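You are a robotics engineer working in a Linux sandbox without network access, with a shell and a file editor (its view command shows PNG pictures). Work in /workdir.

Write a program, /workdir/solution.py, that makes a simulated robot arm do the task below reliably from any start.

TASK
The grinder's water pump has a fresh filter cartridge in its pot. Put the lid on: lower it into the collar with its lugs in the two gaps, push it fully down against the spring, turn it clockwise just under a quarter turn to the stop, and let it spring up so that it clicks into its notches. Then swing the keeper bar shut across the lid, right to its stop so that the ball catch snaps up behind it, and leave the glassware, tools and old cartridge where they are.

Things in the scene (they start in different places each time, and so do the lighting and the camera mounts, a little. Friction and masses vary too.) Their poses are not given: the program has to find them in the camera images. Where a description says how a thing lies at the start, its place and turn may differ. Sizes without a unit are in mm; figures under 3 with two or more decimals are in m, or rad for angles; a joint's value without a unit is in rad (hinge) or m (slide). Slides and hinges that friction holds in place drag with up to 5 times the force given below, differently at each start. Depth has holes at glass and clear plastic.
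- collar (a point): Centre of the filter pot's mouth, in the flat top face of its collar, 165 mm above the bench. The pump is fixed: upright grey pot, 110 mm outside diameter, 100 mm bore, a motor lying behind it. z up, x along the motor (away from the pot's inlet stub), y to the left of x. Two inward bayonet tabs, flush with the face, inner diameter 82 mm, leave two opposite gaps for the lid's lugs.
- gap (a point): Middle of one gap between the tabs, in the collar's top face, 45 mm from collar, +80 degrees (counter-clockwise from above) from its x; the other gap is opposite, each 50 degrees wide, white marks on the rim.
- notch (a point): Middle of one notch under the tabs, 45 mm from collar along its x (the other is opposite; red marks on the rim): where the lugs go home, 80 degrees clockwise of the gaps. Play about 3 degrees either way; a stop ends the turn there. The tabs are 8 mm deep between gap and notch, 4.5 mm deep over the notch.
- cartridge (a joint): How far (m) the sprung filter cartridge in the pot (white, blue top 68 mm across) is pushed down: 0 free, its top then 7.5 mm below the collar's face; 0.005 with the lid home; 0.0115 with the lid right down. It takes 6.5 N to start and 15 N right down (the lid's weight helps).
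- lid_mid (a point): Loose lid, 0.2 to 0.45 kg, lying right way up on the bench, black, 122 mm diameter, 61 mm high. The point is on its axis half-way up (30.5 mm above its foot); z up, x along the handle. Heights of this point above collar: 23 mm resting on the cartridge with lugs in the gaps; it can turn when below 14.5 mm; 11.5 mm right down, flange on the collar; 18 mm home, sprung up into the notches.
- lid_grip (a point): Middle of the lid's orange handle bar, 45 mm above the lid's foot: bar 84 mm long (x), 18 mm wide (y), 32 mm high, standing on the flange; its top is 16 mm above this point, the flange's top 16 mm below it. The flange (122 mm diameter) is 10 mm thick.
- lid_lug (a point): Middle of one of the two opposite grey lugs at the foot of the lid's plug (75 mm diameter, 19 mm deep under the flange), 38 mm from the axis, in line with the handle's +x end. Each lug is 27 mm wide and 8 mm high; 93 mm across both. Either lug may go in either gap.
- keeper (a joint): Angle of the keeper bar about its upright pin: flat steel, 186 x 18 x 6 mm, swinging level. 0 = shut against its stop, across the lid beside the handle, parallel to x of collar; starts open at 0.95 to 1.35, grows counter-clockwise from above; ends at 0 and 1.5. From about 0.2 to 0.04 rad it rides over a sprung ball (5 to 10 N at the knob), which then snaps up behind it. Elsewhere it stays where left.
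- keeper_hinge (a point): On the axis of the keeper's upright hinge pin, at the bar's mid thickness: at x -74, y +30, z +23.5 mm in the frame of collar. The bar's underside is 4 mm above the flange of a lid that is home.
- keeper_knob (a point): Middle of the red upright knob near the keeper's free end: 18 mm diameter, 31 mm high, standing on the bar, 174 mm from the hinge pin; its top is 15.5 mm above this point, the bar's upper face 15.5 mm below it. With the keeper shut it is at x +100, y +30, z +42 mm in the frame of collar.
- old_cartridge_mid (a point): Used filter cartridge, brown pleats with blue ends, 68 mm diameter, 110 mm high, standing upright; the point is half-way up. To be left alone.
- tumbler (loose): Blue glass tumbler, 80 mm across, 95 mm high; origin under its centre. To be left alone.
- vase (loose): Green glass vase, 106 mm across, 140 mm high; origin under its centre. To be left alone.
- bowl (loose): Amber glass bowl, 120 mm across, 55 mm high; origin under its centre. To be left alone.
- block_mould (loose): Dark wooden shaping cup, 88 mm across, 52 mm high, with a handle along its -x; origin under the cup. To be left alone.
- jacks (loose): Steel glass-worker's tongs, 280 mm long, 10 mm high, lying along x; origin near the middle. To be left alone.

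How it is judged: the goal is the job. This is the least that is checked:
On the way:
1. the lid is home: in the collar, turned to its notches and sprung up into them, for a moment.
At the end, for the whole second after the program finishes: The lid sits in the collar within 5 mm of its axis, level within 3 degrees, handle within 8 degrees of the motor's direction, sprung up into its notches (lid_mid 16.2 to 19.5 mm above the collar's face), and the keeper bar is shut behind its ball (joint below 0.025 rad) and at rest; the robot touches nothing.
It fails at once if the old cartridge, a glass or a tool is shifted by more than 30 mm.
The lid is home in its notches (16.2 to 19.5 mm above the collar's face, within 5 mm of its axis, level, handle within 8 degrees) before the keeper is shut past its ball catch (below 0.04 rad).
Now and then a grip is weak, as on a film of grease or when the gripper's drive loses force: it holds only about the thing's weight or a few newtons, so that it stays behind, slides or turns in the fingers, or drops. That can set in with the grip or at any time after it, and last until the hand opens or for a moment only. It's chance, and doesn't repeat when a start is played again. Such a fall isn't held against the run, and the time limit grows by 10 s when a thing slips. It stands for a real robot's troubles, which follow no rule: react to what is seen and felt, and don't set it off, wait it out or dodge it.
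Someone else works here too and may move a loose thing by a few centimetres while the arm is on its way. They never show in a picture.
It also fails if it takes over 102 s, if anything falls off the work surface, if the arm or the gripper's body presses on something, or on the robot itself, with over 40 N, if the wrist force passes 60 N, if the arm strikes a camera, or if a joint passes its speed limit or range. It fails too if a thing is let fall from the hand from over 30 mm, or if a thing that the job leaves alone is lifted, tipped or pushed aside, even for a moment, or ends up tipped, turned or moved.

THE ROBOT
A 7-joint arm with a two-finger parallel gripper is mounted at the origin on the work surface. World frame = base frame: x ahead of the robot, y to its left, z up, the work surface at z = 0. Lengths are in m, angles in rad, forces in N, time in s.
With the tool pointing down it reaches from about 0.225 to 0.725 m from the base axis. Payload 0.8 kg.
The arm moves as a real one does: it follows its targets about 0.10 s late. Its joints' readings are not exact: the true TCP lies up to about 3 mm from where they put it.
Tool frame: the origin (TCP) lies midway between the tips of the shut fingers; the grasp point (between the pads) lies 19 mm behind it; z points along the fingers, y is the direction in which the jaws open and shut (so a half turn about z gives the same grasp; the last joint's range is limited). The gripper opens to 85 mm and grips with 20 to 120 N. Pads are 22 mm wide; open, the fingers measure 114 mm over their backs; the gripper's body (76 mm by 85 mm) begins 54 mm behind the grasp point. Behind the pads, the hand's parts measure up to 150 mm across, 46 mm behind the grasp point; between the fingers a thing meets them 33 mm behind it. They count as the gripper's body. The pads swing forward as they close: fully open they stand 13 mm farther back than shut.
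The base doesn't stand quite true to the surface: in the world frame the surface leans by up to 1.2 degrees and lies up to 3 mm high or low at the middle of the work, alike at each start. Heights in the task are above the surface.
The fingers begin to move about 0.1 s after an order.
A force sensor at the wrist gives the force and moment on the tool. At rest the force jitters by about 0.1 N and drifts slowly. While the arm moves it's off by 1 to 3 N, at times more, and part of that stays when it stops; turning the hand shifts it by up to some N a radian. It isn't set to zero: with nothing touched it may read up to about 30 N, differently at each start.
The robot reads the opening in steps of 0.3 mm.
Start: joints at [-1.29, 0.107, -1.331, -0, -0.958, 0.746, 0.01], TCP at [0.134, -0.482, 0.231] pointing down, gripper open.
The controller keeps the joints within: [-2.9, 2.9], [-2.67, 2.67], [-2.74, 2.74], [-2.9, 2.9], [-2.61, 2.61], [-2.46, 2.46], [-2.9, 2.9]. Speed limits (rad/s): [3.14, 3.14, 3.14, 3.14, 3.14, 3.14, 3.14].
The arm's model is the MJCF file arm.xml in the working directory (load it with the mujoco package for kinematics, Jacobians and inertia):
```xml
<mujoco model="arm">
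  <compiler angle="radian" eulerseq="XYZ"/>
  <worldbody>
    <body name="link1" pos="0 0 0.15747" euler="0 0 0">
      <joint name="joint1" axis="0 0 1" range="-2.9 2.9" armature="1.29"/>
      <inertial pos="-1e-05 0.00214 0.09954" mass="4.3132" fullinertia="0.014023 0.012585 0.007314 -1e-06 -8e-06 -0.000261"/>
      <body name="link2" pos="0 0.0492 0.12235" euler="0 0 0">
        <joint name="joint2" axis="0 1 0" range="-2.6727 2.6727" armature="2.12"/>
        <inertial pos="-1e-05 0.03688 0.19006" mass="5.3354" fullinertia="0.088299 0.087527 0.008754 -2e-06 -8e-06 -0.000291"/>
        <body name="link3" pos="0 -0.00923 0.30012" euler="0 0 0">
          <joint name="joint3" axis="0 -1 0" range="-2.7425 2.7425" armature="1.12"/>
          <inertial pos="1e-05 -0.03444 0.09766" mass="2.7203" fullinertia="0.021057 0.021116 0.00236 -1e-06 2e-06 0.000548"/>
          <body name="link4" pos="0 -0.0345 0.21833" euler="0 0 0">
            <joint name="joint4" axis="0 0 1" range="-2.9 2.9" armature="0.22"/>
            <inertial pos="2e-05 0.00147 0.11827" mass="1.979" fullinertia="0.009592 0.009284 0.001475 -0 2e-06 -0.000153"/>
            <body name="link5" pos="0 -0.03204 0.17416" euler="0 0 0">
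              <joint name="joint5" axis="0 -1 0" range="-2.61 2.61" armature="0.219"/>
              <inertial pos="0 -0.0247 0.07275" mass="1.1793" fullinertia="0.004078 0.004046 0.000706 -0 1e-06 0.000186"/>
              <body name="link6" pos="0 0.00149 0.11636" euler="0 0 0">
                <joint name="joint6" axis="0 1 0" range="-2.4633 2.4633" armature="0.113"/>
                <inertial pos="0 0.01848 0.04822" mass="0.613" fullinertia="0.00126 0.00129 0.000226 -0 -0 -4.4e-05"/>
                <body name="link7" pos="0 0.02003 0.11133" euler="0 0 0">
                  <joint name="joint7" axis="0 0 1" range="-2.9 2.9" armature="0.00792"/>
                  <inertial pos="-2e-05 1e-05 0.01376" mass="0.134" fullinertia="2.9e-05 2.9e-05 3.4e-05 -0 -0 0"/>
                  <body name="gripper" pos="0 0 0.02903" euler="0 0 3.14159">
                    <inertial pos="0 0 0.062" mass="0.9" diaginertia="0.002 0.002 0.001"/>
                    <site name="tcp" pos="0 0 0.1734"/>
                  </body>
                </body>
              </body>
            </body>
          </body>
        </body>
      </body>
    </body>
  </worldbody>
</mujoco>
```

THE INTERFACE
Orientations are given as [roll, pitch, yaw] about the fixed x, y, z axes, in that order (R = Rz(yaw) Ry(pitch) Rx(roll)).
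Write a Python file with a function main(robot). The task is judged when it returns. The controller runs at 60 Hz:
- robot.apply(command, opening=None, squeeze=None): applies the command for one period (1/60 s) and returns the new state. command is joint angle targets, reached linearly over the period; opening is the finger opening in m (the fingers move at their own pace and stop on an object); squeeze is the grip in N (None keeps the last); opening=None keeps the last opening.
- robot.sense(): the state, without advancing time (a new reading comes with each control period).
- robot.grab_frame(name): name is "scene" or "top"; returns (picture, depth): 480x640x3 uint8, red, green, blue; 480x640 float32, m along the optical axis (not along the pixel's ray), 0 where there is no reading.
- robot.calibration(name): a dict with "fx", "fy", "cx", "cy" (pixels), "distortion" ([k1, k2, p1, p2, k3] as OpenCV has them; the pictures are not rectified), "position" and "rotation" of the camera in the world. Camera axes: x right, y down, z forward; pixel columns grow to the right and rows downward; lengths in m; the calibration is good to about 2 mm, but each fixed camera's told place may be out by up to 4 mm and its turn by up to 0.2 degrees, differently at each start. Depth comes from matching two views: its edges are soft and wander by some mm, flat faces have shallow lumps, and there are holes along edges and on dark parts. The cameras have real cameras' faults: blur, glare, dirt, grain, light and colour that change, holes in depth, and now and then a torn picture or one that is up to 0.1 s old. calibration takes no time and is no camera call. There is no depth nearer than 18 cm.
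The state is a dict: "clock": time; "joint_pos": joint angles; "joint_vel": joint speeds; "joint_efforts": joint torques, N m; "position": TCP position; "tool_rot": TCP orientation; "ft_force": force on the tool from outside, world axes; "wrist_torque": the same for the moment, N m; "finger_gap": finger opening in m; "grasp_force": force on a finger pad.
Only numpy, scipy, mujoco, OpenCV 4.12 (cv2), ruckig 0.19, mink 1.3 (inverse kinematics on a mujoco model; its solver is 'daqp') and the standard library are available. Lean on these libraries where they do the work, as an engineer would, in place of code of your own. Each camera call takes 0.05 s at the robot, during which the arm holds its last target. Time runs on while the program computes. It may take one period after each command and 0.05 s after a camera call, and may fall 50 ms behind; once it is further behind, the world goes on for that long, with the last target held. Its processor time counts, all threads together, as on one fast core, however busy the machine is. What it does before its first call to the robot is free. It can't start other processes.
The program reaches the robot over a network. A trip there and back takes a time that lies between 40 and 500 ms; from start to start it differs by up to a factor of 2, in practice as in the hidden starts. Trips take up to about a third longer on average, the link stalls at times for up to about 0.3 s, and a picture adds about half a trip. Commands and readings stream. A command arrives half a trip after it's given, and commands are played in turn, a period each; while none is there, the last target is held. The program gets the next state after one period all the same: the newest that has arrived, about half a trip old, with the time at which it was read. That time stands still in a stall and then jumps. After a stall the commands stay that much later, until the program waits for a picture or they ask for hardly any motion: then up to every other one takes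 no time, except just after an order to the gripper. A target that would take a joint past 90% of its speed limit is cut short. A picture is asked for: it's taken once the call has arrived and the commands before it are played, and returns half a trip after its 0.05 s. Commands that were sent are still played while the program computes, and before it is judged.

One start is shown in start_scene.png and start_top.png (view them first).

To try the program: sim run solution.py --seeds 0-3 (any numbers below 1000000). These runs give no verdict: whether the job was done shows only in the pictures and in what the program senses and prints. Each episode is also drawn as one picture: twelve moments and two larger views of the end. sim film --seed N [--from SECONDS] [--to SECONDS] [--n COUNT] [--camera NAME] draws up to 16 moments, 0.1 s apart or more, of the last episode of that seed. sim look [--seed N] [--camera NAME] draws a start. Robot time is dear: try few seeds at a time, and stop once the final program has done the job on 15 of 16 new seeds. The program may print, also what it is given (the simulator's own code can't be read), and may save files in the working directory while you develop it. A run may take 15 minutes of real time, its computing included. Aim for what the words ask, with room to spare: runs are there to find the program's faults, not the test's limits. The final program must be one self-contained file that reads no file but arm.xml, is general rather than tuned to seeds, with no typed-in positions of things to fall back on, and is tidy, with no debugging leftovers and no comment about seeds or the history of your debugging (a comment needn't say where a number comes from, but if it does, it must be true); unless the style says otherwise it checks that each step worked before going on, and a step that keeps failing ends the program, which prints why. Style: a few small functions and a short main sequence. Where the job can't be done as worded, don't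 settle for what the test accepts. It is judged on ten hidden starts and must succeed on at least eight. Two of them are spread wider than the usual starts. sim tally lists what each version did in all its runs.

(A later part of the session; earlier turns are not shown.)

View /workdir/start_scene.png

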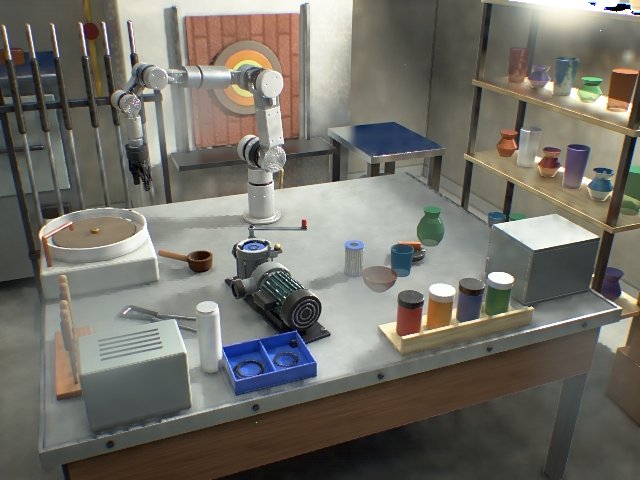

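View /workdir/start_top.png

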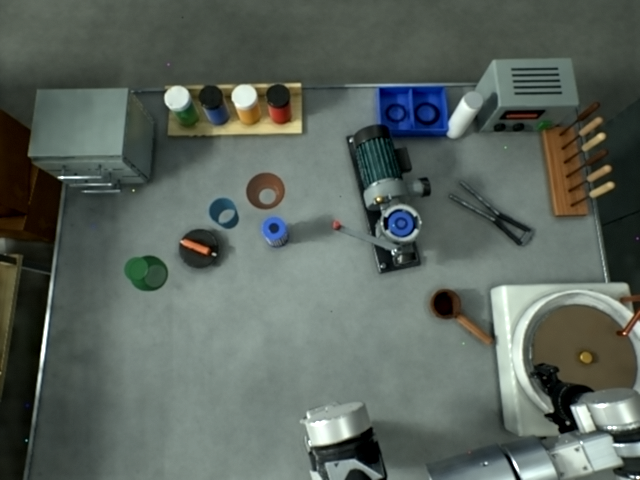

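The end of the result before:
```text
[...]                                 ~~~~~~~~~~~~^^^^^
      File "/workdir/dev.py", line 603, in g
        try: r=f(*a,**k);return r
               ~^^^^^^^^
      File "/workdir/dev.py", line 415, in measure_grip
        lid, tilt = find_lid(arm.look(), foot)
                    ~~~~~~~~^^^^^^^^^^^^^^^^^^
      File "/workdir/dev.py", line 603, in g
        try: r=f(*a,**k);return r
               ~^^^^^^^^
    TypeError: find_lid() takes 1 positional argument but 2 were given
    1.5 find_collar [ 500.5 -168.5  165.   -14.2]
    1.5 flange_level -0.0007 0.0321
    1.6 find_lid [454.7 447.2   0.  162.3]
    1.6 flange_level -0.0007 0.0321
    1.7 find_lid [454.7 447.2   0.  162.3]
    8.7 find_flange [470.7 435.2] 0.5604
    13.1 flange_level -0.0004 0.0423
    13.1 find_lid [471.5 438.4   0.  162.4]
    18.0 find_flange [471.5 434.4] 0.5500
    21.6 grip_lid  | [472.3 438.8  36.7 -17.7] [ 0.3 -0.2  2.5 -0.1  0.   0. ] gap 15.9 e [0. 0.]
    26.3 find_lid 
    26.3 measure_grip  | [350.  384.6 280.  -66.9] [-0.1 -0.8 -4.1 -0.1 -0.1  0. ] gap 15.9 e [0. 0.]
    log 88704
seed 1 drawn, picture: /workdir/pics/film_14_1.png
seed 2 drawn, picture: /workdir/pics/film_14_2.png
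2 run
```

```bash
cd /workdir; cat > ed.py <<'E'
s=open('solution.py').read()
def rep(a,b):
    global s
    assert s.count(a)==1,a
    s=s.replace(a,b);open('solution.py','w').write(s)
def fn(name,nxt,new):
    i=s.index('def '+name+'(');j=s.index('def '+nxt+'(') if nxt else len(s)
    rep(s[i:j],new.lstrip('\n')+('\n\n' if nxt else ''))
E
python - <<'E'
from ed import *
rep('''        check_grip(arm)
        foot = TRAVEL_HEIGHT - GRIP_HEIGHT
        lid, tilt = find_lid(arm.look(), foot)
        require(lid[2] == foot and tilt < 0.15, "the lid has slid in the fingers")
        offsets.append(lid[:2] - arm.pose[:2])
''','''        view = arm.look()
        check_grip(arm)
        offsets.append(find_held_lid(view, arm.pose)[:2] - arm.pose[:2])
''')
E
cat solution.py tail.py > dev.py; sim run dev.py --seeds 1-2
```

```text
seed 1: ran (62.86 s, 1.35 s of it while the program computed)
  peaks (forces smoothed over 0.04 s; joint_speed as a share of its limit): {'wrist_N': 23.84, 'joint_speed': 0.62}
  printed:
    1.1 find_collar [ 617.5 -143.8  165.    15.7]
    1.1 flange_level 0.0002 0.0126
    1.2 find_lid [520.9 345.6   0.   77.1]
    1.2 flange_level 0.0002 0.0126
    1.3 find_lid [520.9 345.6   0.   77.1]
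    7.0 find_flange [516.9 343.6] 0.5474
    10.6 grip_lid  | [521.8 345.9  36.7  77.1] [ 0.8 -0.4  3.  -0.1 -0.1  0. ] gap 15.9 e [0. 0.]
    15.4 find_flange [368.  377.3] 0.2994
    15.4 flange_level 0.0008 0.0782
    19.3 find_flange [370.  363.3] 0.3975
    19.3 flange_level -0.0008 0.0479
    19.4 measure_grip [-7.3  0. ] | [372.  363.3 280.  109.7] [-0.3 -0.5 -3.8  0.  -0.   0. ] gap 15.9 e [-3.3  5.4]
    26.3 insert_lid  | [ 620.  -142.3  189.1   95.8] [-2.7 -0.7  9.9 -0.   0.6  0. ] gap 15.9 e [-3.3  5.4]
    34.2 turn_to_stop  | [ 624.1 -149.6  184.8    8.9] [ 1.4 -6.5 20.  -1.1  0.4  1.7] gap 15.9 e [-3.3  5.4]
    39.0 lock_lid  | [ 624.3 -147.6  191.1   14.3] [  7.2  -1.  -13.1  -0.4  -1.5  -0.1] gap 15.9 e [-3.3  5.4]
    43.6 flange_level -0.0007 0.0279
    43.7 find_lid [ 617.3 -141.1  152.  -165.3]
    43.8 find_keeper 1.1840
    57.1 shut_keeper  | [ 711.2 -101.9  201.9   13.4] [ 1.3 -0.6  0.2  0.   0.1 -0. ] gap 39.9 e [-3.3  5.4]
    61.4 find_keeper 0.0040
    The lid is home and the keeper is shut.
    log 92148
seed 2: stopped at 97.09 s: the program stopped with an error, or used up its computing time (97.09 s, 1.82 s of it while the program computed)
  peaks (forces smoothed over 0.04 s; joint_speed as a share of its limit): {'wrist_N': 29.18, 'joint_speed': 0.61}; upsets: ['lid was moved 19 mm at 6.1 s']
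  printed:
    Traceback (most recent call last):
      File "/workdir/dev.py", line 622, in main
        _pk.dump(dict(log=_G['log'],top=_G['frames'],cal_top=c),open(f'data/r{k}.pkl','wb'))
        ~~~~~~~~^^^^^^^^^^^^^^^^^^^^^^^^^^^^^^^^^^^^^^^^^^^^^^^^^^^^^^^^^^^^^^^^^^^^^^^^^^^^
    OSError: [Errno 27] File too large
    1.5 find_collar [ 500.5 -168.5  165.   -14.2]
    1.6 flange_level -0.0007 0.0321
    1.6 find_lid [454.7 447.2   0.  162.3]
    1.7 flange_level -0.0007 0.0321
    1.7 find_lid [454.7 447.2   0.  162.3]
    8.6 find_flange [470.7 435.2] 0.5547
    13.0 flange_level -0.0004 0.0307
    13.0 find_lid [471.5 438.4   0.  162.3]
    17.9 find_flange [469.5 434.4] 0.5366
    21.6 grip_lid  | [472.5 438.6  36.5 -17.7] [ 0.4  0.1  1.1 -0.1 -0.1  0. ] gap 17.3 e [0. 0.]
    26.1 measure_grip  | [349.9 384.7 280.  -66.9] [-0.2 -0.6 -0.1 -0.1 -0.1  0. ] gap 0.0 e [0. 0.]
    Trying the lid again: the handle is not held (fingers 0 mm apart)
    31.7 flange_level -0.0008 0.0218
    31.8 find_lid [468.8 439.9   0.  162. ]
    37.6 find_flange [466.8 435.9] 0.5423
    41.2 grip_lid  | [469.6 440.4  36.7 -18. ] [ 0.9 -0.2  2.7 -0.2 -0.   0. ] gap 15.9 e [0. 0.]
    45.9 find_flange [351.9 392.6] 0.2810
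    45.9 flange_level 0.0003 0.0253
    50.5 find_flange [358.  382.5] 0.3855
    50.5 flange_level -0.0001 0.0829
    50.6 measure_grip [-5.3 -0.3] | [350.  384.5 280.  113.1] [-0.7  0.2 -4.2 -0.1  0.2 -0. ] gap 15.9 e [ 3.8 -2.7]
    60.8 slide_into_gaps  | [ 493.1 -163.5  195.    66. ] [ 0.7  0.1  0.9  0.2 -0.2  0. ] gap 15.9 e [ 3.8 -2.7]
    60.8 insert_lid  | [ 493.1 -163.5  195.    66. ] [ 0.7  0.1  0.9  0.2 -0.2  0. ] gap 15.9 e [ 3.8 -2.7]
    70.7 turn_to_stop  | [ 497.2 -169.9  182.9  -20.9] [ 1.  -3.5 20.9 -0.5  0.2  2.1] gap 15.9 e [ 3.8 -2.7]
    74.9 lock_lid  | [ 497.5 -168.7  188.9  -15.5] [ 6.2  1.4 -8.4  0.2 -1.2  0. ] gap 15.9 e [ 3.8 -2.7]
    80.0 flange_level 0.0011 0.0237
    80.1 find_lid [ 498.6 -165.7  153.5  164.2]
    80.2 find_keeper 1.0800
    93.1 shut_keeper  | [ 595.9 -174.7  200.4  -18.6] [ 1.   0.5 -0.8  0.2 -0.1  0. ] gap 39.9 e [ 3.8 -2.7]
    96.9 find_keeper 0.0040
    The lid is home and the keeper is shut.
    log 88704
seed 1 drawn, picture: /workdir/pics/film_16_1.png
seed 2 drawn, picture: /workdir/pics/film_16_2.png
2 run
```

View /workdir/pics/film_16_1.png

```bash
cd /workdir; python lg.py 92148 22 41 15; echo; python lg.py 92148 48 57.5 15; ls -la data/r*; cat > t3.py <<'E'
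from t2 import *
import solution as S,sys
fl=S.fit_layers;rec=[]
def spy(v,L,g,m,**k):
    r=fl(v,L,g,m,**k);rec.append((np.array(g),m,r));return r
S.fit_layers=spy
R=[]
for k in sys.argv[1:]:
    d=pickle.load(open(f'data/r{k}.pkl','rb'));L=d['log']
    for a,b in zip(L,L[1:]):
        if a[-1]!=b[-1] and b[0]=='measure_grip' and b[5]>.01:
            v=View(F(d,a[-1]));p=b[3];rec.clear();foot=p[2]-.036
            try: l=find_held_lid(v,p);print(k,(l-p)*U)
            except Trouble as w: print(w)
            i,j=np.argwhere(v.around(p[:2],foot+.03,.01)).mean(0).astype(int);sl=np.s_[i-40:i+40,j-40:j+40]
            a=v.rgb[sl][...,::-1].clip(0,255).astype(np.uint8)
            h=v.height[sl]-foot;e=cv2.applyColorMap(((np.nan_to_num(h)+.02)/.13*255).clip(0,255).astype(np.uint8),cv2.COLORMAP_TURBO);e[np.isnan(h)]=0
            c=a.copy()
            if rec: c[~rec[-1][1][sl]]=(90,0,0)
            R.append(np.vstack([cv2.resize(x,(240,240),interpolation=cv2.INTER_NEAREST) for x in(a,e,c)]))
cv2.imwrite('pics/a.png',np.hstack(R))
E
python t3.py 92148
```

View /workdir/pics/a.png

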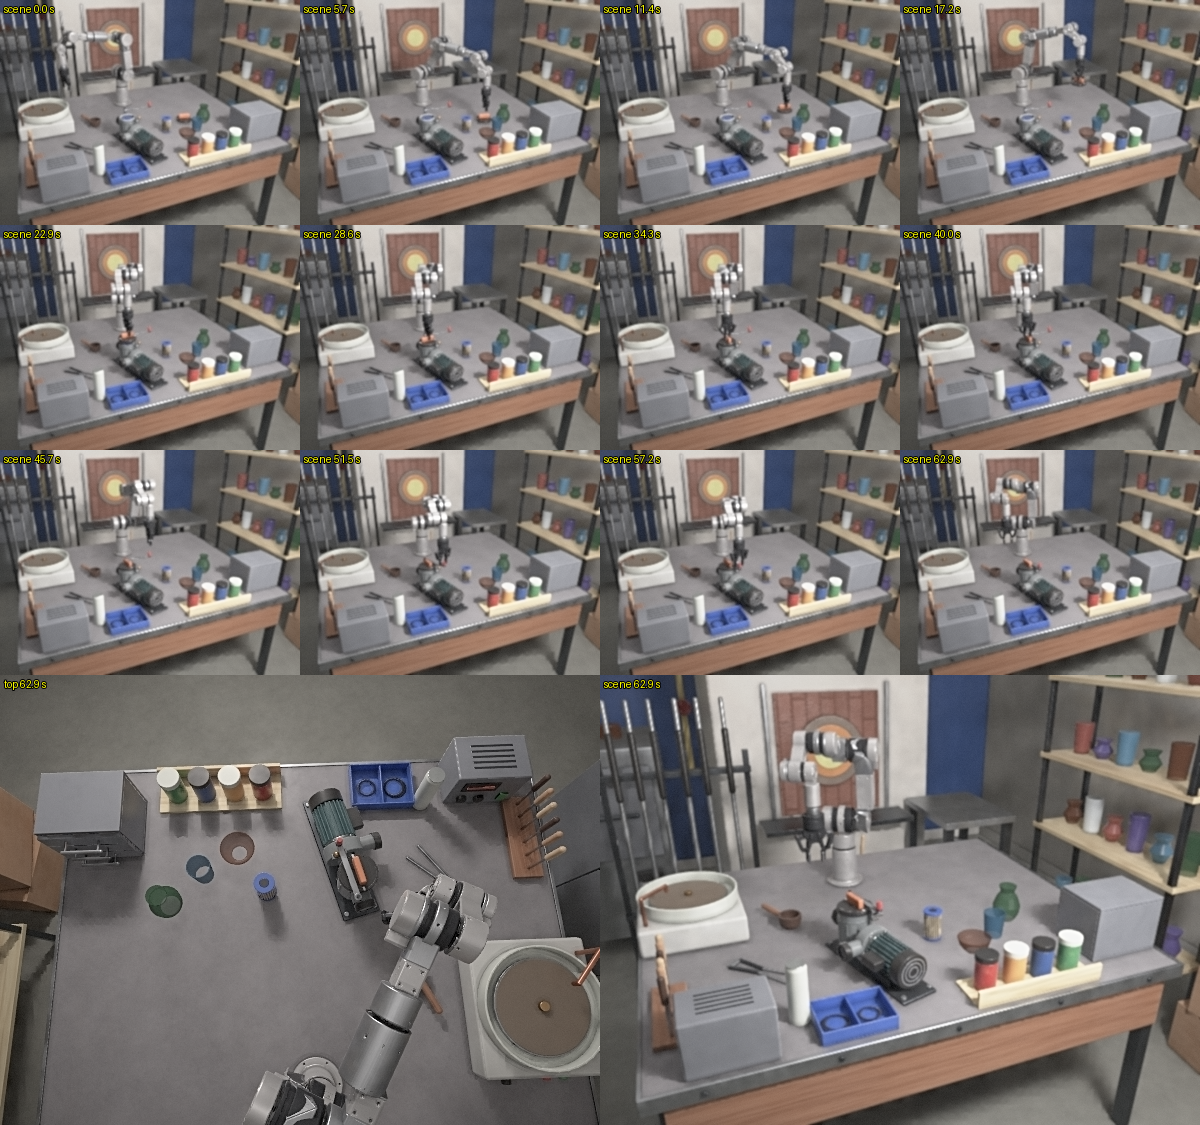

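```text
insert_l 22.03 [ 619.7 -141.5  247.9   95.8] [  0.4  -0.4 -28.4  -0. ] [-0.54 -0.46 -4.05  0.02 -0.    0.02] 15.9 100
insert_l 22.28 [ 619.6 -141.4  220.7   95.8] [ 0.5 -0.6 -7.7 -0. ] [ 0.69 -0.1  -4.09  0.02 -0.01  0.01] 15.9 100
insert_l 22.53 [ 620.5 -141.6  213.3   95.8] [-0.4 -0.4 -0.3 -0. ] [-0.24 -0.33 -3.98  0.03 -0.    0.01] 15.9 100
insert_l 22.77 [ 620.6 -141.6  213.2   95.8] [-0.5 -0.3 -0.2 -0. ] [-0.05 -0.21 -3.73  0.03 -0.01  0.01] 15.9 100
insert_l 23.03 [ 619.9 -141.8  213.    95.8] [ 0.2 -0.1 -0.3 -0. ] [ 0.01  0.07 -0.09 -0.01  0.    0.  ] 15.9 100
insert_l 23.28 [ 619.8 -141.8  212.9   95.8] [ 0.3 -0.1 -2.1  0. ] [-0.07  0.09 -0.05 -0.01  0.    0.01] 15.9 100
insert_l 23.53 [ 620.7 -142.   212.3   95.8] [-0.7  0.1 -4.   0. ] [ 0.04 -0.14 -0.26  0.   -0.    0.01] 15.9 100
insert_l 23.77 [ 620.5 -142.   209.2   95.7] [-0.4  0.1 -3.4  0. ] [-0.04 -0.25 -0.21 -0.01  0.    0.  ] 15.9 100
insert_l 24.03 [ 620.2 -141.9  206.2   95.7] [-0.1  0.  -2.9  0. ] [ 0.24  0.2  -0.16 -0.   -0.01  0.  ] 15.9 100
insert_l 24.27 [ 620.1 -141.9  203.7   95.7] [-0.  -0.  -2.9  0. ] [ 0.03 -0.13  0.19 -0.   -0.    0.01] 15.9 100
insert_l 24.53 [ 619.9 -142.1  201.    95.7] [ 0.1  0.2 -2.7  0. ] [ 0.15 -0.44 -0.33 -0.1   0.01 -0.  ] 15.9 100
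insert_l 24.78 [ 619.9 -142.2  198.5   95.7] [ 0.2  0.2 -2.8  0. ] [ 0.18 -0.37 -0.34 -0.12  0.02  0.  ] 15.9 100
insert_l 25.03 [ 619.8 -142.2  196.1   95.7] [ 0.2  0.3 -2.8  0. ] [-0.02 -0.9   0.72 -0.15  0.02 -0.  ] 15.9 100
insert_l 25.28 [ 620.  -142.3  195.7   95.8] [ 0.1  0.4 -4.9 -0. ] [-1.22 -0.61  5.43 -0.05  0.33  0.02] 15.9 101
insert_l 25.53 [ 620.  -142.3  192.6   95.8] [ 0.1  0.4 -4.2 -0. ] [-1.86 -0.83  7.13 -0.05  0.43  0.03] 15.9 101
insert_l 25.78 [ 620.  -142.3  189.8   95.7] [ 0.1  0.4 -2.2  0. ] [-2.43 -0.71  9.1  -0.06  0.52  0.03] 15.9 101
insert_l 26.02 [ 620.  -142.3  189.1   95.7] [ 0.1  0.4 -1.5  0. ] [-2.66 -0.55  9.92 -0.05  0.58  0.03] 15.9 101
insert_l 26.28 [ 620.  -142.3  189.1   95.7] [ 0.1  0.4 -1.5  0. ] [-2.7  -0.67  9.86 -0.04  0.61  0.03] 15.9 101
lock_lid 26.52 [ 620.  -142.3  189.1   95.8] [-0.   0.  -1.5 -0. ] [-2.87 -0.58  9.84 -0.04  0.62  0.03] 15.9 101
lock_lid 26.78 [ 620.  -142.3  189.    95.7] [-0.  -0.  -1.8  0. ] [-2.95 -0.65  9.97 -0.03  0.64  0.03] 15.9 101
lock_lid 27.02 [ 620.  -142.3  189.    95.7] [-0.   0.  -3.6  0. ] [-3.04 -0.59 10.04 -0.04  0.67  0.03] 15.9 101
lock_lid 27.27 [ 620.  -142.3  187.7   95.7] [-0.   0.  -4.9  0. ] [-3.09 -0.58 10.91 -0.03  0.7   0.03] 15.9 101
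lock_lid 27.52 [ 620.  -142.3  185.9   95.7] [-0.   0.  -5.5  0. ] [-3.3  -0.63 12.14 -0.01  0.73  0.03] 15.9 102
lock_lid 27.78 [ 620.  -142.3  184.5   95.7] [-0.   0.  -6.6  0. ] [-3.79 -0.4  14.49  0.04  0.85  0.02] 15.9 102
lock_lid 28.03 [ 620.1 -142.4  184.5   95.7] [-0.2  0.1 -8.8  0. ] [-5.06 -0.05 19.98  0.13  1.19  0.01] 15.9 103
lock_lid 28.27 [ 620.1 -142.4  184.4   95.7] [-0.6  0.1 -8.5  0. ] [-6.39  0.23 25.28  0.21  1.53  0.01] 15.9 104
lock_lid 28.52 [ 620.1 -142.4  184.4   95.7] [-1.2  0.1 -7.9  0. ] [-6.4   0.21 26.45  0.22  1.61  0.01] 15.9 104
turn_to_ 28.78 [ 620.1 -142.4  184.4   95.7] [-1.7  0.1 -7.3 -0. ] [-5.75  0.08 24.94  0.19  1.53  0.01] 15.9 103
turn_to_ 29.02 [ 620.1 -142.4  184.5   95.7] [-2.2  0.1 -6.9 -3.2] [-4.99 -0.   23.57  0.16  1.45 -0.  ] 15.9 103
turn_to_ 29.28 [ 621.1 -142.7  184.5   93.3] [-3.4  0.5 -6.7 -7.7] [-3.69 -0.43 21.82  0.08  1.21  0.15] 15.9 103
turn_to_ 29.53 [ 621.8 -143.9  184.6   86.6] [-4.2  1.6 -6.8 -8.2] [-1.6  -1.86 20.75 -0.18  0.99  0.14] 15.9 103
turn_to_ 29.77 [ 621.8 -144.5  184.7   79.7] [-4.2  2.1 -6.9 -8.4] [-1.62 -2.59 20.94 -0.33  0.94  0.15] 15.9 103
turn_to_ 30.02 [ 621.8 -144.7  184.6   72.5] [-4.2  2.2 -6.9 -8.4] [-0.71 -2.92 20.75 -0.35  0.93  0.14] 15.9 103
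turn_to_ 30.28 [ 621.8 -144.7  184.6   65.1] [-4.2  2.2 -6.9 -8.2] [-1.16 -2.87 20.82 -0.32  0.91  0.14] 15.9 103
turn_to_ 30.53 [ 621.9 -144.7  184.6   57.9] [-4.3  2.  -6.9 -8.2] [-0.74 -3.12 20.4  -0.28  0.88  0.13] 15.9 103
turn_to_ 30.78 [ 621.9 -144.6  184.6   50.8] [-4.3  1.9 -6.9 -8.2] [-1.69 -2.68 20.64 -0.24  0.84  0.12] 15.9 103
turn_to_ 31.03 [ 622.  -144.6  184.6   43.6] [-4.5  1.8 -7.  -8.2] [-0.53 -2.91 19.91 -0.21  0.8   0.12] 15.9 103
turn_to_ 31.28 [ 622.2 -144.6  184.6   36.5] [-4.6  1.7 -7.1 -8.2] [-0.06 -2.07 20.46 -0.19  0.75  0.11] 15.9 103
turn_to_ 31.53 [ 622.8 -145.   184.6   29.4] [-5.3  2.  -7.2 -7.9] [ 0.51 -2.56 19.88 -0.28  0.64  0.15] 15.9 102
turn_to_ 31.78 [ 623.5 -145.3  184.7   22.5] [-5.9  2.2 -7.5 -3.8] [ 1.41 -3.55 19.71 -0.38  0.48  0.14] 15.9 102
turn_to_ 32.03 [ 623.6 -145.8  184.7   19. ] [-6.   2.5 -7.7 -1.6] [ 1.67 -3.71 19.18 -0.48  0.44  0.12] 15.9 102
turn_to_ 32.28 [ 623.6 -146.   184.7   17.8] [-6.   2.5 -7.9 -2.1] [ 1.51 -3.91 19.5  -0.48  0.47  0.12] 15.9 102
turn_to_ 32.52 [ 623.6 -146.3  184.6   16.3] [-6.   2.5 -8.  -2.2] [ 1.64 -3.86 19.9  -0.48  0.5   0.12] 15.9 102
turn_to_ 32.78 [ 623.6 -146.9  184.7   14.6] [-6.   2.9 -8.2 -2.3] [ 1.29 -4.45 20.32 -0.61  0.52  0.25] 15.9 103
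turn_to_ 33.02 [ 623.6 -148.   184.7   13. ] [-6.1  3.6 -8.3 -2.4] [ 1.11 -5.25 20.46 -0.8   0.53  0.31] 15.9 103
turn_to_ 33.27 [ 623.8 -149.   184.8   11.4] [-6.2  4.2 -8.5 -2.6] [ 1.77 -6.43 20.29 -0.94  0.51  0.42] 15.9 103
turn_to_ 33.52 [ 624.  -149.5  184.8   10.3] [-6.4  4.1 -8.7 -3.1] [ 1.55 -6.48 19.71 -1.01  0.47  0.76] 15.9 103
turn_to_ 33.77 [ 624.  -149.6  184.8    9.5] [-6.4  3.9 -8.7 -3.1] [ 1.66 -6.41 19.4  -1.04  0.44  1.32] 15.9 104
turn_to_ 34.03 [ 624.1 -149.6  184.8    8.9] [-6.5  3.9 -8.7 -2.5] [ 1.35 -6.5  19.93 -1.07  0.44  1.71] 15.9 105
lock_lid 34.28 [ 624.1 -149.6  184.8    8.9] [-6.5  3.9 -8.7 -2.5] [ 1.29 -6.48 19.99 -1.07  0.45  1.73] 15.9 105
lock_lid 34.52 [ 624.1 -149.6  184.8    8.9] [-6.5  3.9 -8.7 -0.8] [ 1.3  -6.48 20.01 -1.07  0.44  1.72] 15.9 105
lock_lid 34.77 [ 624.1 -149.6  184.8    9.4] [-6.5  3.9 -8.7  2.6] [ 1.45 -6.4  20.   -0.99  0.44  1.35] 15.9 104
lock_lid 35.02 [ 624.2 -149.3  184.8   11.3] [-6.6  3.7 -8.7  2.9] [ 2.14 -5.2  20.33 -0.59  0.41  0.13] 15.9 103
lock_lid 35.28 [ 624.4 -147.7  184.7   13.9] [-6.8  2.  -8.6  0.4] [ 2.85 -2.08 20.03 -0.11  0.33 -0.07] 15.9 103
lock_lid 35.53 [ 624.4 -147.5  184.7   14.2] [-6.5  1.7 -7.4  0.1] [ 2.97 -1.6  20.29 -0.04  0.34 -0.08] 15.9 102
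lock_lid 35.78 [ 624.4 -147.5  184.7   14.2] [-5.9  1.5 -5.6  0.1] [ 2.8  -1.55 20.63 -0.02  0.35 -0.08] 15.9 102
lock_lid 36.03 [ 624.4 -147.5  184.7   14.2] [-5.2  1.2 -3.7  0.1] [ 2.76 -1.46 17.73 -0.09  0.22 -0.07] 15.9 102
lock_lid 36.28 [ 624.3 -147.5  184.8   14.3] [-4.5  1.  -1.9  0. ] [ 2.81 -1.4  14.57 -0.15  0.06 -0.05] 15.9 102
lock_lid 36.53 [ 624.3 -147.5  185.5   14.3] [-3.9  0.7 -0.7  0. ] [ 2.76 -1.5  12.74 -0.17  0.02 -0.05] 15.9 101
lock_lid 36.77 [ 624.4 -147.5  186.6   14.3] [-3.3  0.5  0.   0. ] [ 2.67 -1.41 11.82 -0.17  0.05 -0.05] 15.9 101
lock_lid 37.03 [ 624.4 -147.5  187.9   14.3] [-2.7  0.3  0.7  0. ] [ 2.17 -1.48 11.09 -0.17  0.06 -0.05] 15.9 101
lock_lid 37.28 [ 624.4 -147.5  189.1   14.3] [-2.1  0.   1.3  0. ] [ 1.77 -1.21 10.04 -0.18  0.09 -0.06] 15.9 101
lock_lid 37.52 [ 624.4 -147.5  190.3   14.3] [-1.5 -0.2  2.   0. ] [ 1.67 -0.96  9.22 -0.18  0.1  -0.05] 15.9 101
lock_lid 37.77 [ 624.4 -147.6  191.    14.3] [-0.9 -0.4  3.2  0. ] [ 1.8  -1.05  6.48 -0.22 -0.05 -0.06] 15.9 100
lock_lid 38.03 [ 624.4 -147.6  191.1   14.3] [-0.3 -0.6  4.9 -0. ] [ 3.39 -0.88  0.2  -0.29 -0.56 -0.07] 15.9 99
lock_lid 38.28 [ 624.4 -147.6  191.1   14.3] [-0.3 -0.6  4.8 -0. ] [ 5.81 -0.92 -8.73 -0.36 -1.13 -0.08] 15.9 98
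lock_lid 38.53 [ 624.3 -147.6  191.1   14.3] [-0.3 -0.6  4.8 -0. ] [  7.11  -1.07 -13.08  -0.4   -1.4   -0.08] 15.9 98
lock_lid 38.78 [ 624.3 -147.6  191.1   14.3] [-0.3 -0.6  4.8 -0. ] [  7.22  -1.02 -13.09  -0.4   -1.43  -0.08] 15.9 98
 39.03 [ 624.3 -147.6  191.1   14.3] [-0.3 -0.6  4.8 -0. ] [  7.15  -0.94 -13.16  -0.41  -1.45  -0.08] 15.9 98
 39.28 [ 624.3 -147.6  191.1   14.3] [-0.1 -0.4  2.7 -0. ] [  7.15  -0.96 -13.14  -0.41  -1.46  -0.08] 15.9 98
 39.53 [ 624.4 -147.6  191.1   14.3] [-0. -0.  0. -0.] [  7.01  -0.97 -12.77  -0.4   -1.42  -0.07] 15.9 98
 39.77 [ 624.4 -147.6  191.1   14.3] [-0. -0.  0. -0.] [ 5.55 -0.48 -6.69 -0.27 -1.06 -0.08] 15.9 99
 40.03 [ 624.2 -148.2  196.    14.3] [ 0.2  0.7 -4.9  0. ] [ 2.09 -1.22  1.56 -0.04 -0.15 -0.05] 34.0 0
 40.28 [ 624.3 -147.8  194.5   14.3] [ 0.1  0.2 -3.4  0. ] [ 1.71 -0.05  3.9  -0.    0.01 -0.04] 60.0 0
 40.53 [ 624.  -147.4  191.6   14.3] [ 0.3 -0.1 -0.2 -0. ] [ 1.46 -0.43  3.62 -0.    0.02 -0.04] 60.0 0
 40.78 [ 624.3 -147.5  191.3   14.3] [ 0.1 -0.1 24.5 -0. ] [ 1.54 -0.4   3.8   0.    0.01 -0.04] 60.0 0

shut_kee 48.02 [560.8  32.5 204.3  83.6] [ 0.1  0.  -3.3  0. ] [ 0.55  0.02  0.33  0.   -0.    0.  ] 39.9 0
shut_kee 48.27 [560.8  32.5 201.1  83.6] [ 1.9 -0.2 -0.1 -0.6] [ 0.41 -0.01 -0.12 -0.    0.   -0.  ] 39.9 0
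shut_kee 48.52 [561.6  32.6 199.9  83.1] [15.4 -2.6  1.1 -4.9] [ 0.08  0.08  0.15 -0.    0.01  0.  ] 39.9 0
shut_kee 48.77 [574.7  31.  200.4  78.9] [21.6 -6.2  0.6 -7.3] [ 0.71 -0.25 -0.44  0.01  0.02  0.  ] 39.9 0
shut_kee 49.02 [593.8  26.  199.5  72.4] [21.1 -8.6  1.5 -7.4] [ 0.57  0.15  0.24  0.01  0.06 -0.01] 39.9 0
shut_kee 49.27 [612.4  18.9 199.1  65.8] [ 20.1 -11.    1.9  -7.4] [ 0.76 -0.14 -0.11  0.02  0.06 -0.01] 39.9 0
shut_kee 49.52 [629.5  10.  198.6  59.5] [ 19.4 -13.5   2.4  -7.6] [ 0.55  0.06 -0.06  0.04  0.05 -0.02] 39.9 0
shut_kee 49.77 [646.5  -1.5 198.2  52.7] [ 17.3 -15.2   2.8  -7.4] [ 0.62 -0.93 -0.03  0.05  0.06 -0.02] 39.9 0
shut_kee 50.02 [661.2 -14.1 197.8  46.3] [ 16.  -17.5   3.2  -7.6] [ 0.81  0.69  0.41  0.05  0.05 -0.03] 39.9 0
shut_kee 50.27 [674.8 -28.7 197.4  39.7] [ 14.  -19.2   3.6  -7.6] [ 1.66  0.49 -0.05  0.06  0.04 -0.03] 39.9 0
shut_kee 50.52 [687.  -45.4 197.   32.9] [  9.2 -15.5   4.   -5.7] [ 1.15 -0.13  0.55  0.07  0.03 -0.04] 39.9 0
shut_kee 50.77 [694.8 -59.6 196.7  27.7] [ 2.4 -3.3  4.3 -1.3] [ 1.36 -0.29 -0.52  0.06 -0.01 -0.04] 39.9 0
shut_kee 51.02 [697.4 -62.7 200.   26.5] [ 0.4 -1.4  1.  -0.5] [ 1.39  0.02  0.35  0.03  0.02 -0.03] 39.9 0
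shut_kee 51.27 [697.6 -63.3 200.3  26.1] [ 1.7 -3.9  0.7 -1.3] [ 1.23  0.53 -0.58  0.07  0.02 -0.03] 39.9 0
shut_kee 51.52 [699.4 -66.9 202.4  25. ] [ 1.5 -3.7 -1.4 -1.4] [ 1.59 -0.38  0.28  0.06  0.03 -0.04] 39.9 0
shut_kee 51.77 [700.6 -70.2 201.2  23.8] [ 1.7 -3.9 -0.2 -1.4] [ 1.36  0.32  0.12  0.07  0.03 -0.03] 39.9 0
shut_kee 52.02 [701.1 -71.9 201.1  22.6] [ 2.6 -5.7 -0.1 -1.5] [-0.18  1.91  1.01  0.45  0.26 -0.03] 39.9 2
shut_kee 52.27 [701.8 -73.8 201.   21.5] [ 3.3 -7.3 -0.  -1.6] [-2.2   4.63  1.96  0.95  0.65 -0.01] 39.9 3
shut_kee 52.51 [705.4 -81.2 201.   20.1] [ 0.9 -3.4 -0.  -1.4] [-0.11  0.99  1.25  0.26  0.23 -0.03] 39.9 1
shut_kee 52.76 [706.3 -83.9 201.   18.9] [ 1.1 -4.3 -0.  -1.4] [ 0.56  1.31  0.59  0.3   0.15 -0.03] 39.9 1
shut_kee 53.02 [707.7 -87.9 201.1  17.6] [ 0.8 -3.9 -0.1 -1.4] [ 0.76  1.51  0.37  0.3   0.14 -0.03] 39.9 1
shut_kee 53.27 [708.8 -91.4 201.   16.3] [ 0.7 -4.   0.  -1.4] [ 1.09  1.12  1.32  0.34  0.13 -0.03] 39.9 1
shut_kee 53.52 [709.8 -94.8 201.   15.1] [ 0.6 -4.2 -0.  -1.4] [ 1.18  1.62  1.18  0.37  0.04 -0.04] 39.9 1
shut_kee 53.77 [710.7 -98.4 201.   13.9] [ 0.6 -4.2 -0.  -1.4] [ 1.46  1.66  0.88  0.36 -0.04 -0.04] 39.9 1
shut_kee 54.02 [ 710.6 -103.8  200.3   12.6] [ 1.5 -2.6  0.7 -1.3] [ 1.66 -0.3  -0.14  0.03  0.04 -0.04] 39.9 0
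shut_kee 54.27 [ 711.5 -105.8  200.9   11.4] [ 1.3 -4.2  0.1 -1.4] [ 1.09  0.72  0.14  0.22  0.09 -0.02] 39.9 1
shut_kee 54.52 [ 711.2 -106.1  200.8   10.4] [ 2.2 -7.6  0.2 -1.6] [-0.53  4.14  1.06  0.93  0.46  0.02] 39.9 3
shut_kee 54.77 [ 710.9 -106.3  200.7    9.4] [  3.  -11.1   0.3  -1.8] [-2.01  7.94  1.82  1.68  0.74  0.07] 39.9 5
shut_kee 55.02 [ 710.6 -106.5  200.6    8.4] [  3.8 -14.7   0.4  -2. ] [-3.14 11.18  2.54  2.26  0.94  0.11] 39.9 6
shut_kee 55.27 [ 710.3 -106.6  200.5    7.3] [  4.4 -17.4   0.5  -1.9] [-4.22 14.46  3.1   2.87  1.14  0.15] 39.9 8
shut_kee 55.52 [ 710.  -106.7  200.4    6.5] [  4.7 -17.7   0.6  -1.2] [-5.11 16.99  3.67  3.39  1.3   0.19] 39.9 9
shut_kee 55.77 [ 710.  -106.7  200.4    6.3] [  4.8 -17.7   0.6  -1. ] [-5.45 17.71  3.88  3.5   1.37  0.21] 39.9 9
shut_kee 56.02 [ 710.  -106.7  200.4    6.3] [  4.8 -17.7   0.6  -1. ] [-5.57 17.67  3.87  3.5   1.39  0.21] 39.9 9
shut_kee 56.27 [ 710.  -106.7  200.4    6.3] [  4.3 -15.5   0.6  -0.3] [-5.55 17.67  3.84  3.51  1.4   0.22] 39.9 9
shut_kee 56.52 [ 710.1 -106.7  200.4    6.7] [ 2.4 -5.3  0.6  2.7] [-5.42 17.05  3.75  3.45  1.38  0.2 ] 39.9 9
shut_kee 56.76 [ 710.8 -106.3  200.6    9.1] [-0.4  6.   0.4  4.3] [-2.95  9.32  2.7   1.88  0.93  0.1 ] 39.9 4
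shut_kee 57.02 [ 712.1 -104.7  201.5   12.6] [-2.6  9.1 -0.5  2.3] [ 1.4  -0.43  0.28  0.1   0.07 -0.03] 39.9 0
 57.27 [710.  -96.8 201.1  14.8] [-0.4  1.2  5.9  0.2] [ 1.37  0.36 -0.76  0.04  0.03 -0.04] 39.9 0
-rw-r--r-- 1 agent agent 67108864 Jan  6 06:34 data/r88704.pkl
-rw-r--r-- 1 agent agent 39772340 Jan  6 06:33 data/r92148.pkl
92148 [ -5.8  12.2 -36.    0. ]
92148 [ -0.9  -1.5 -36.    0. ]
```

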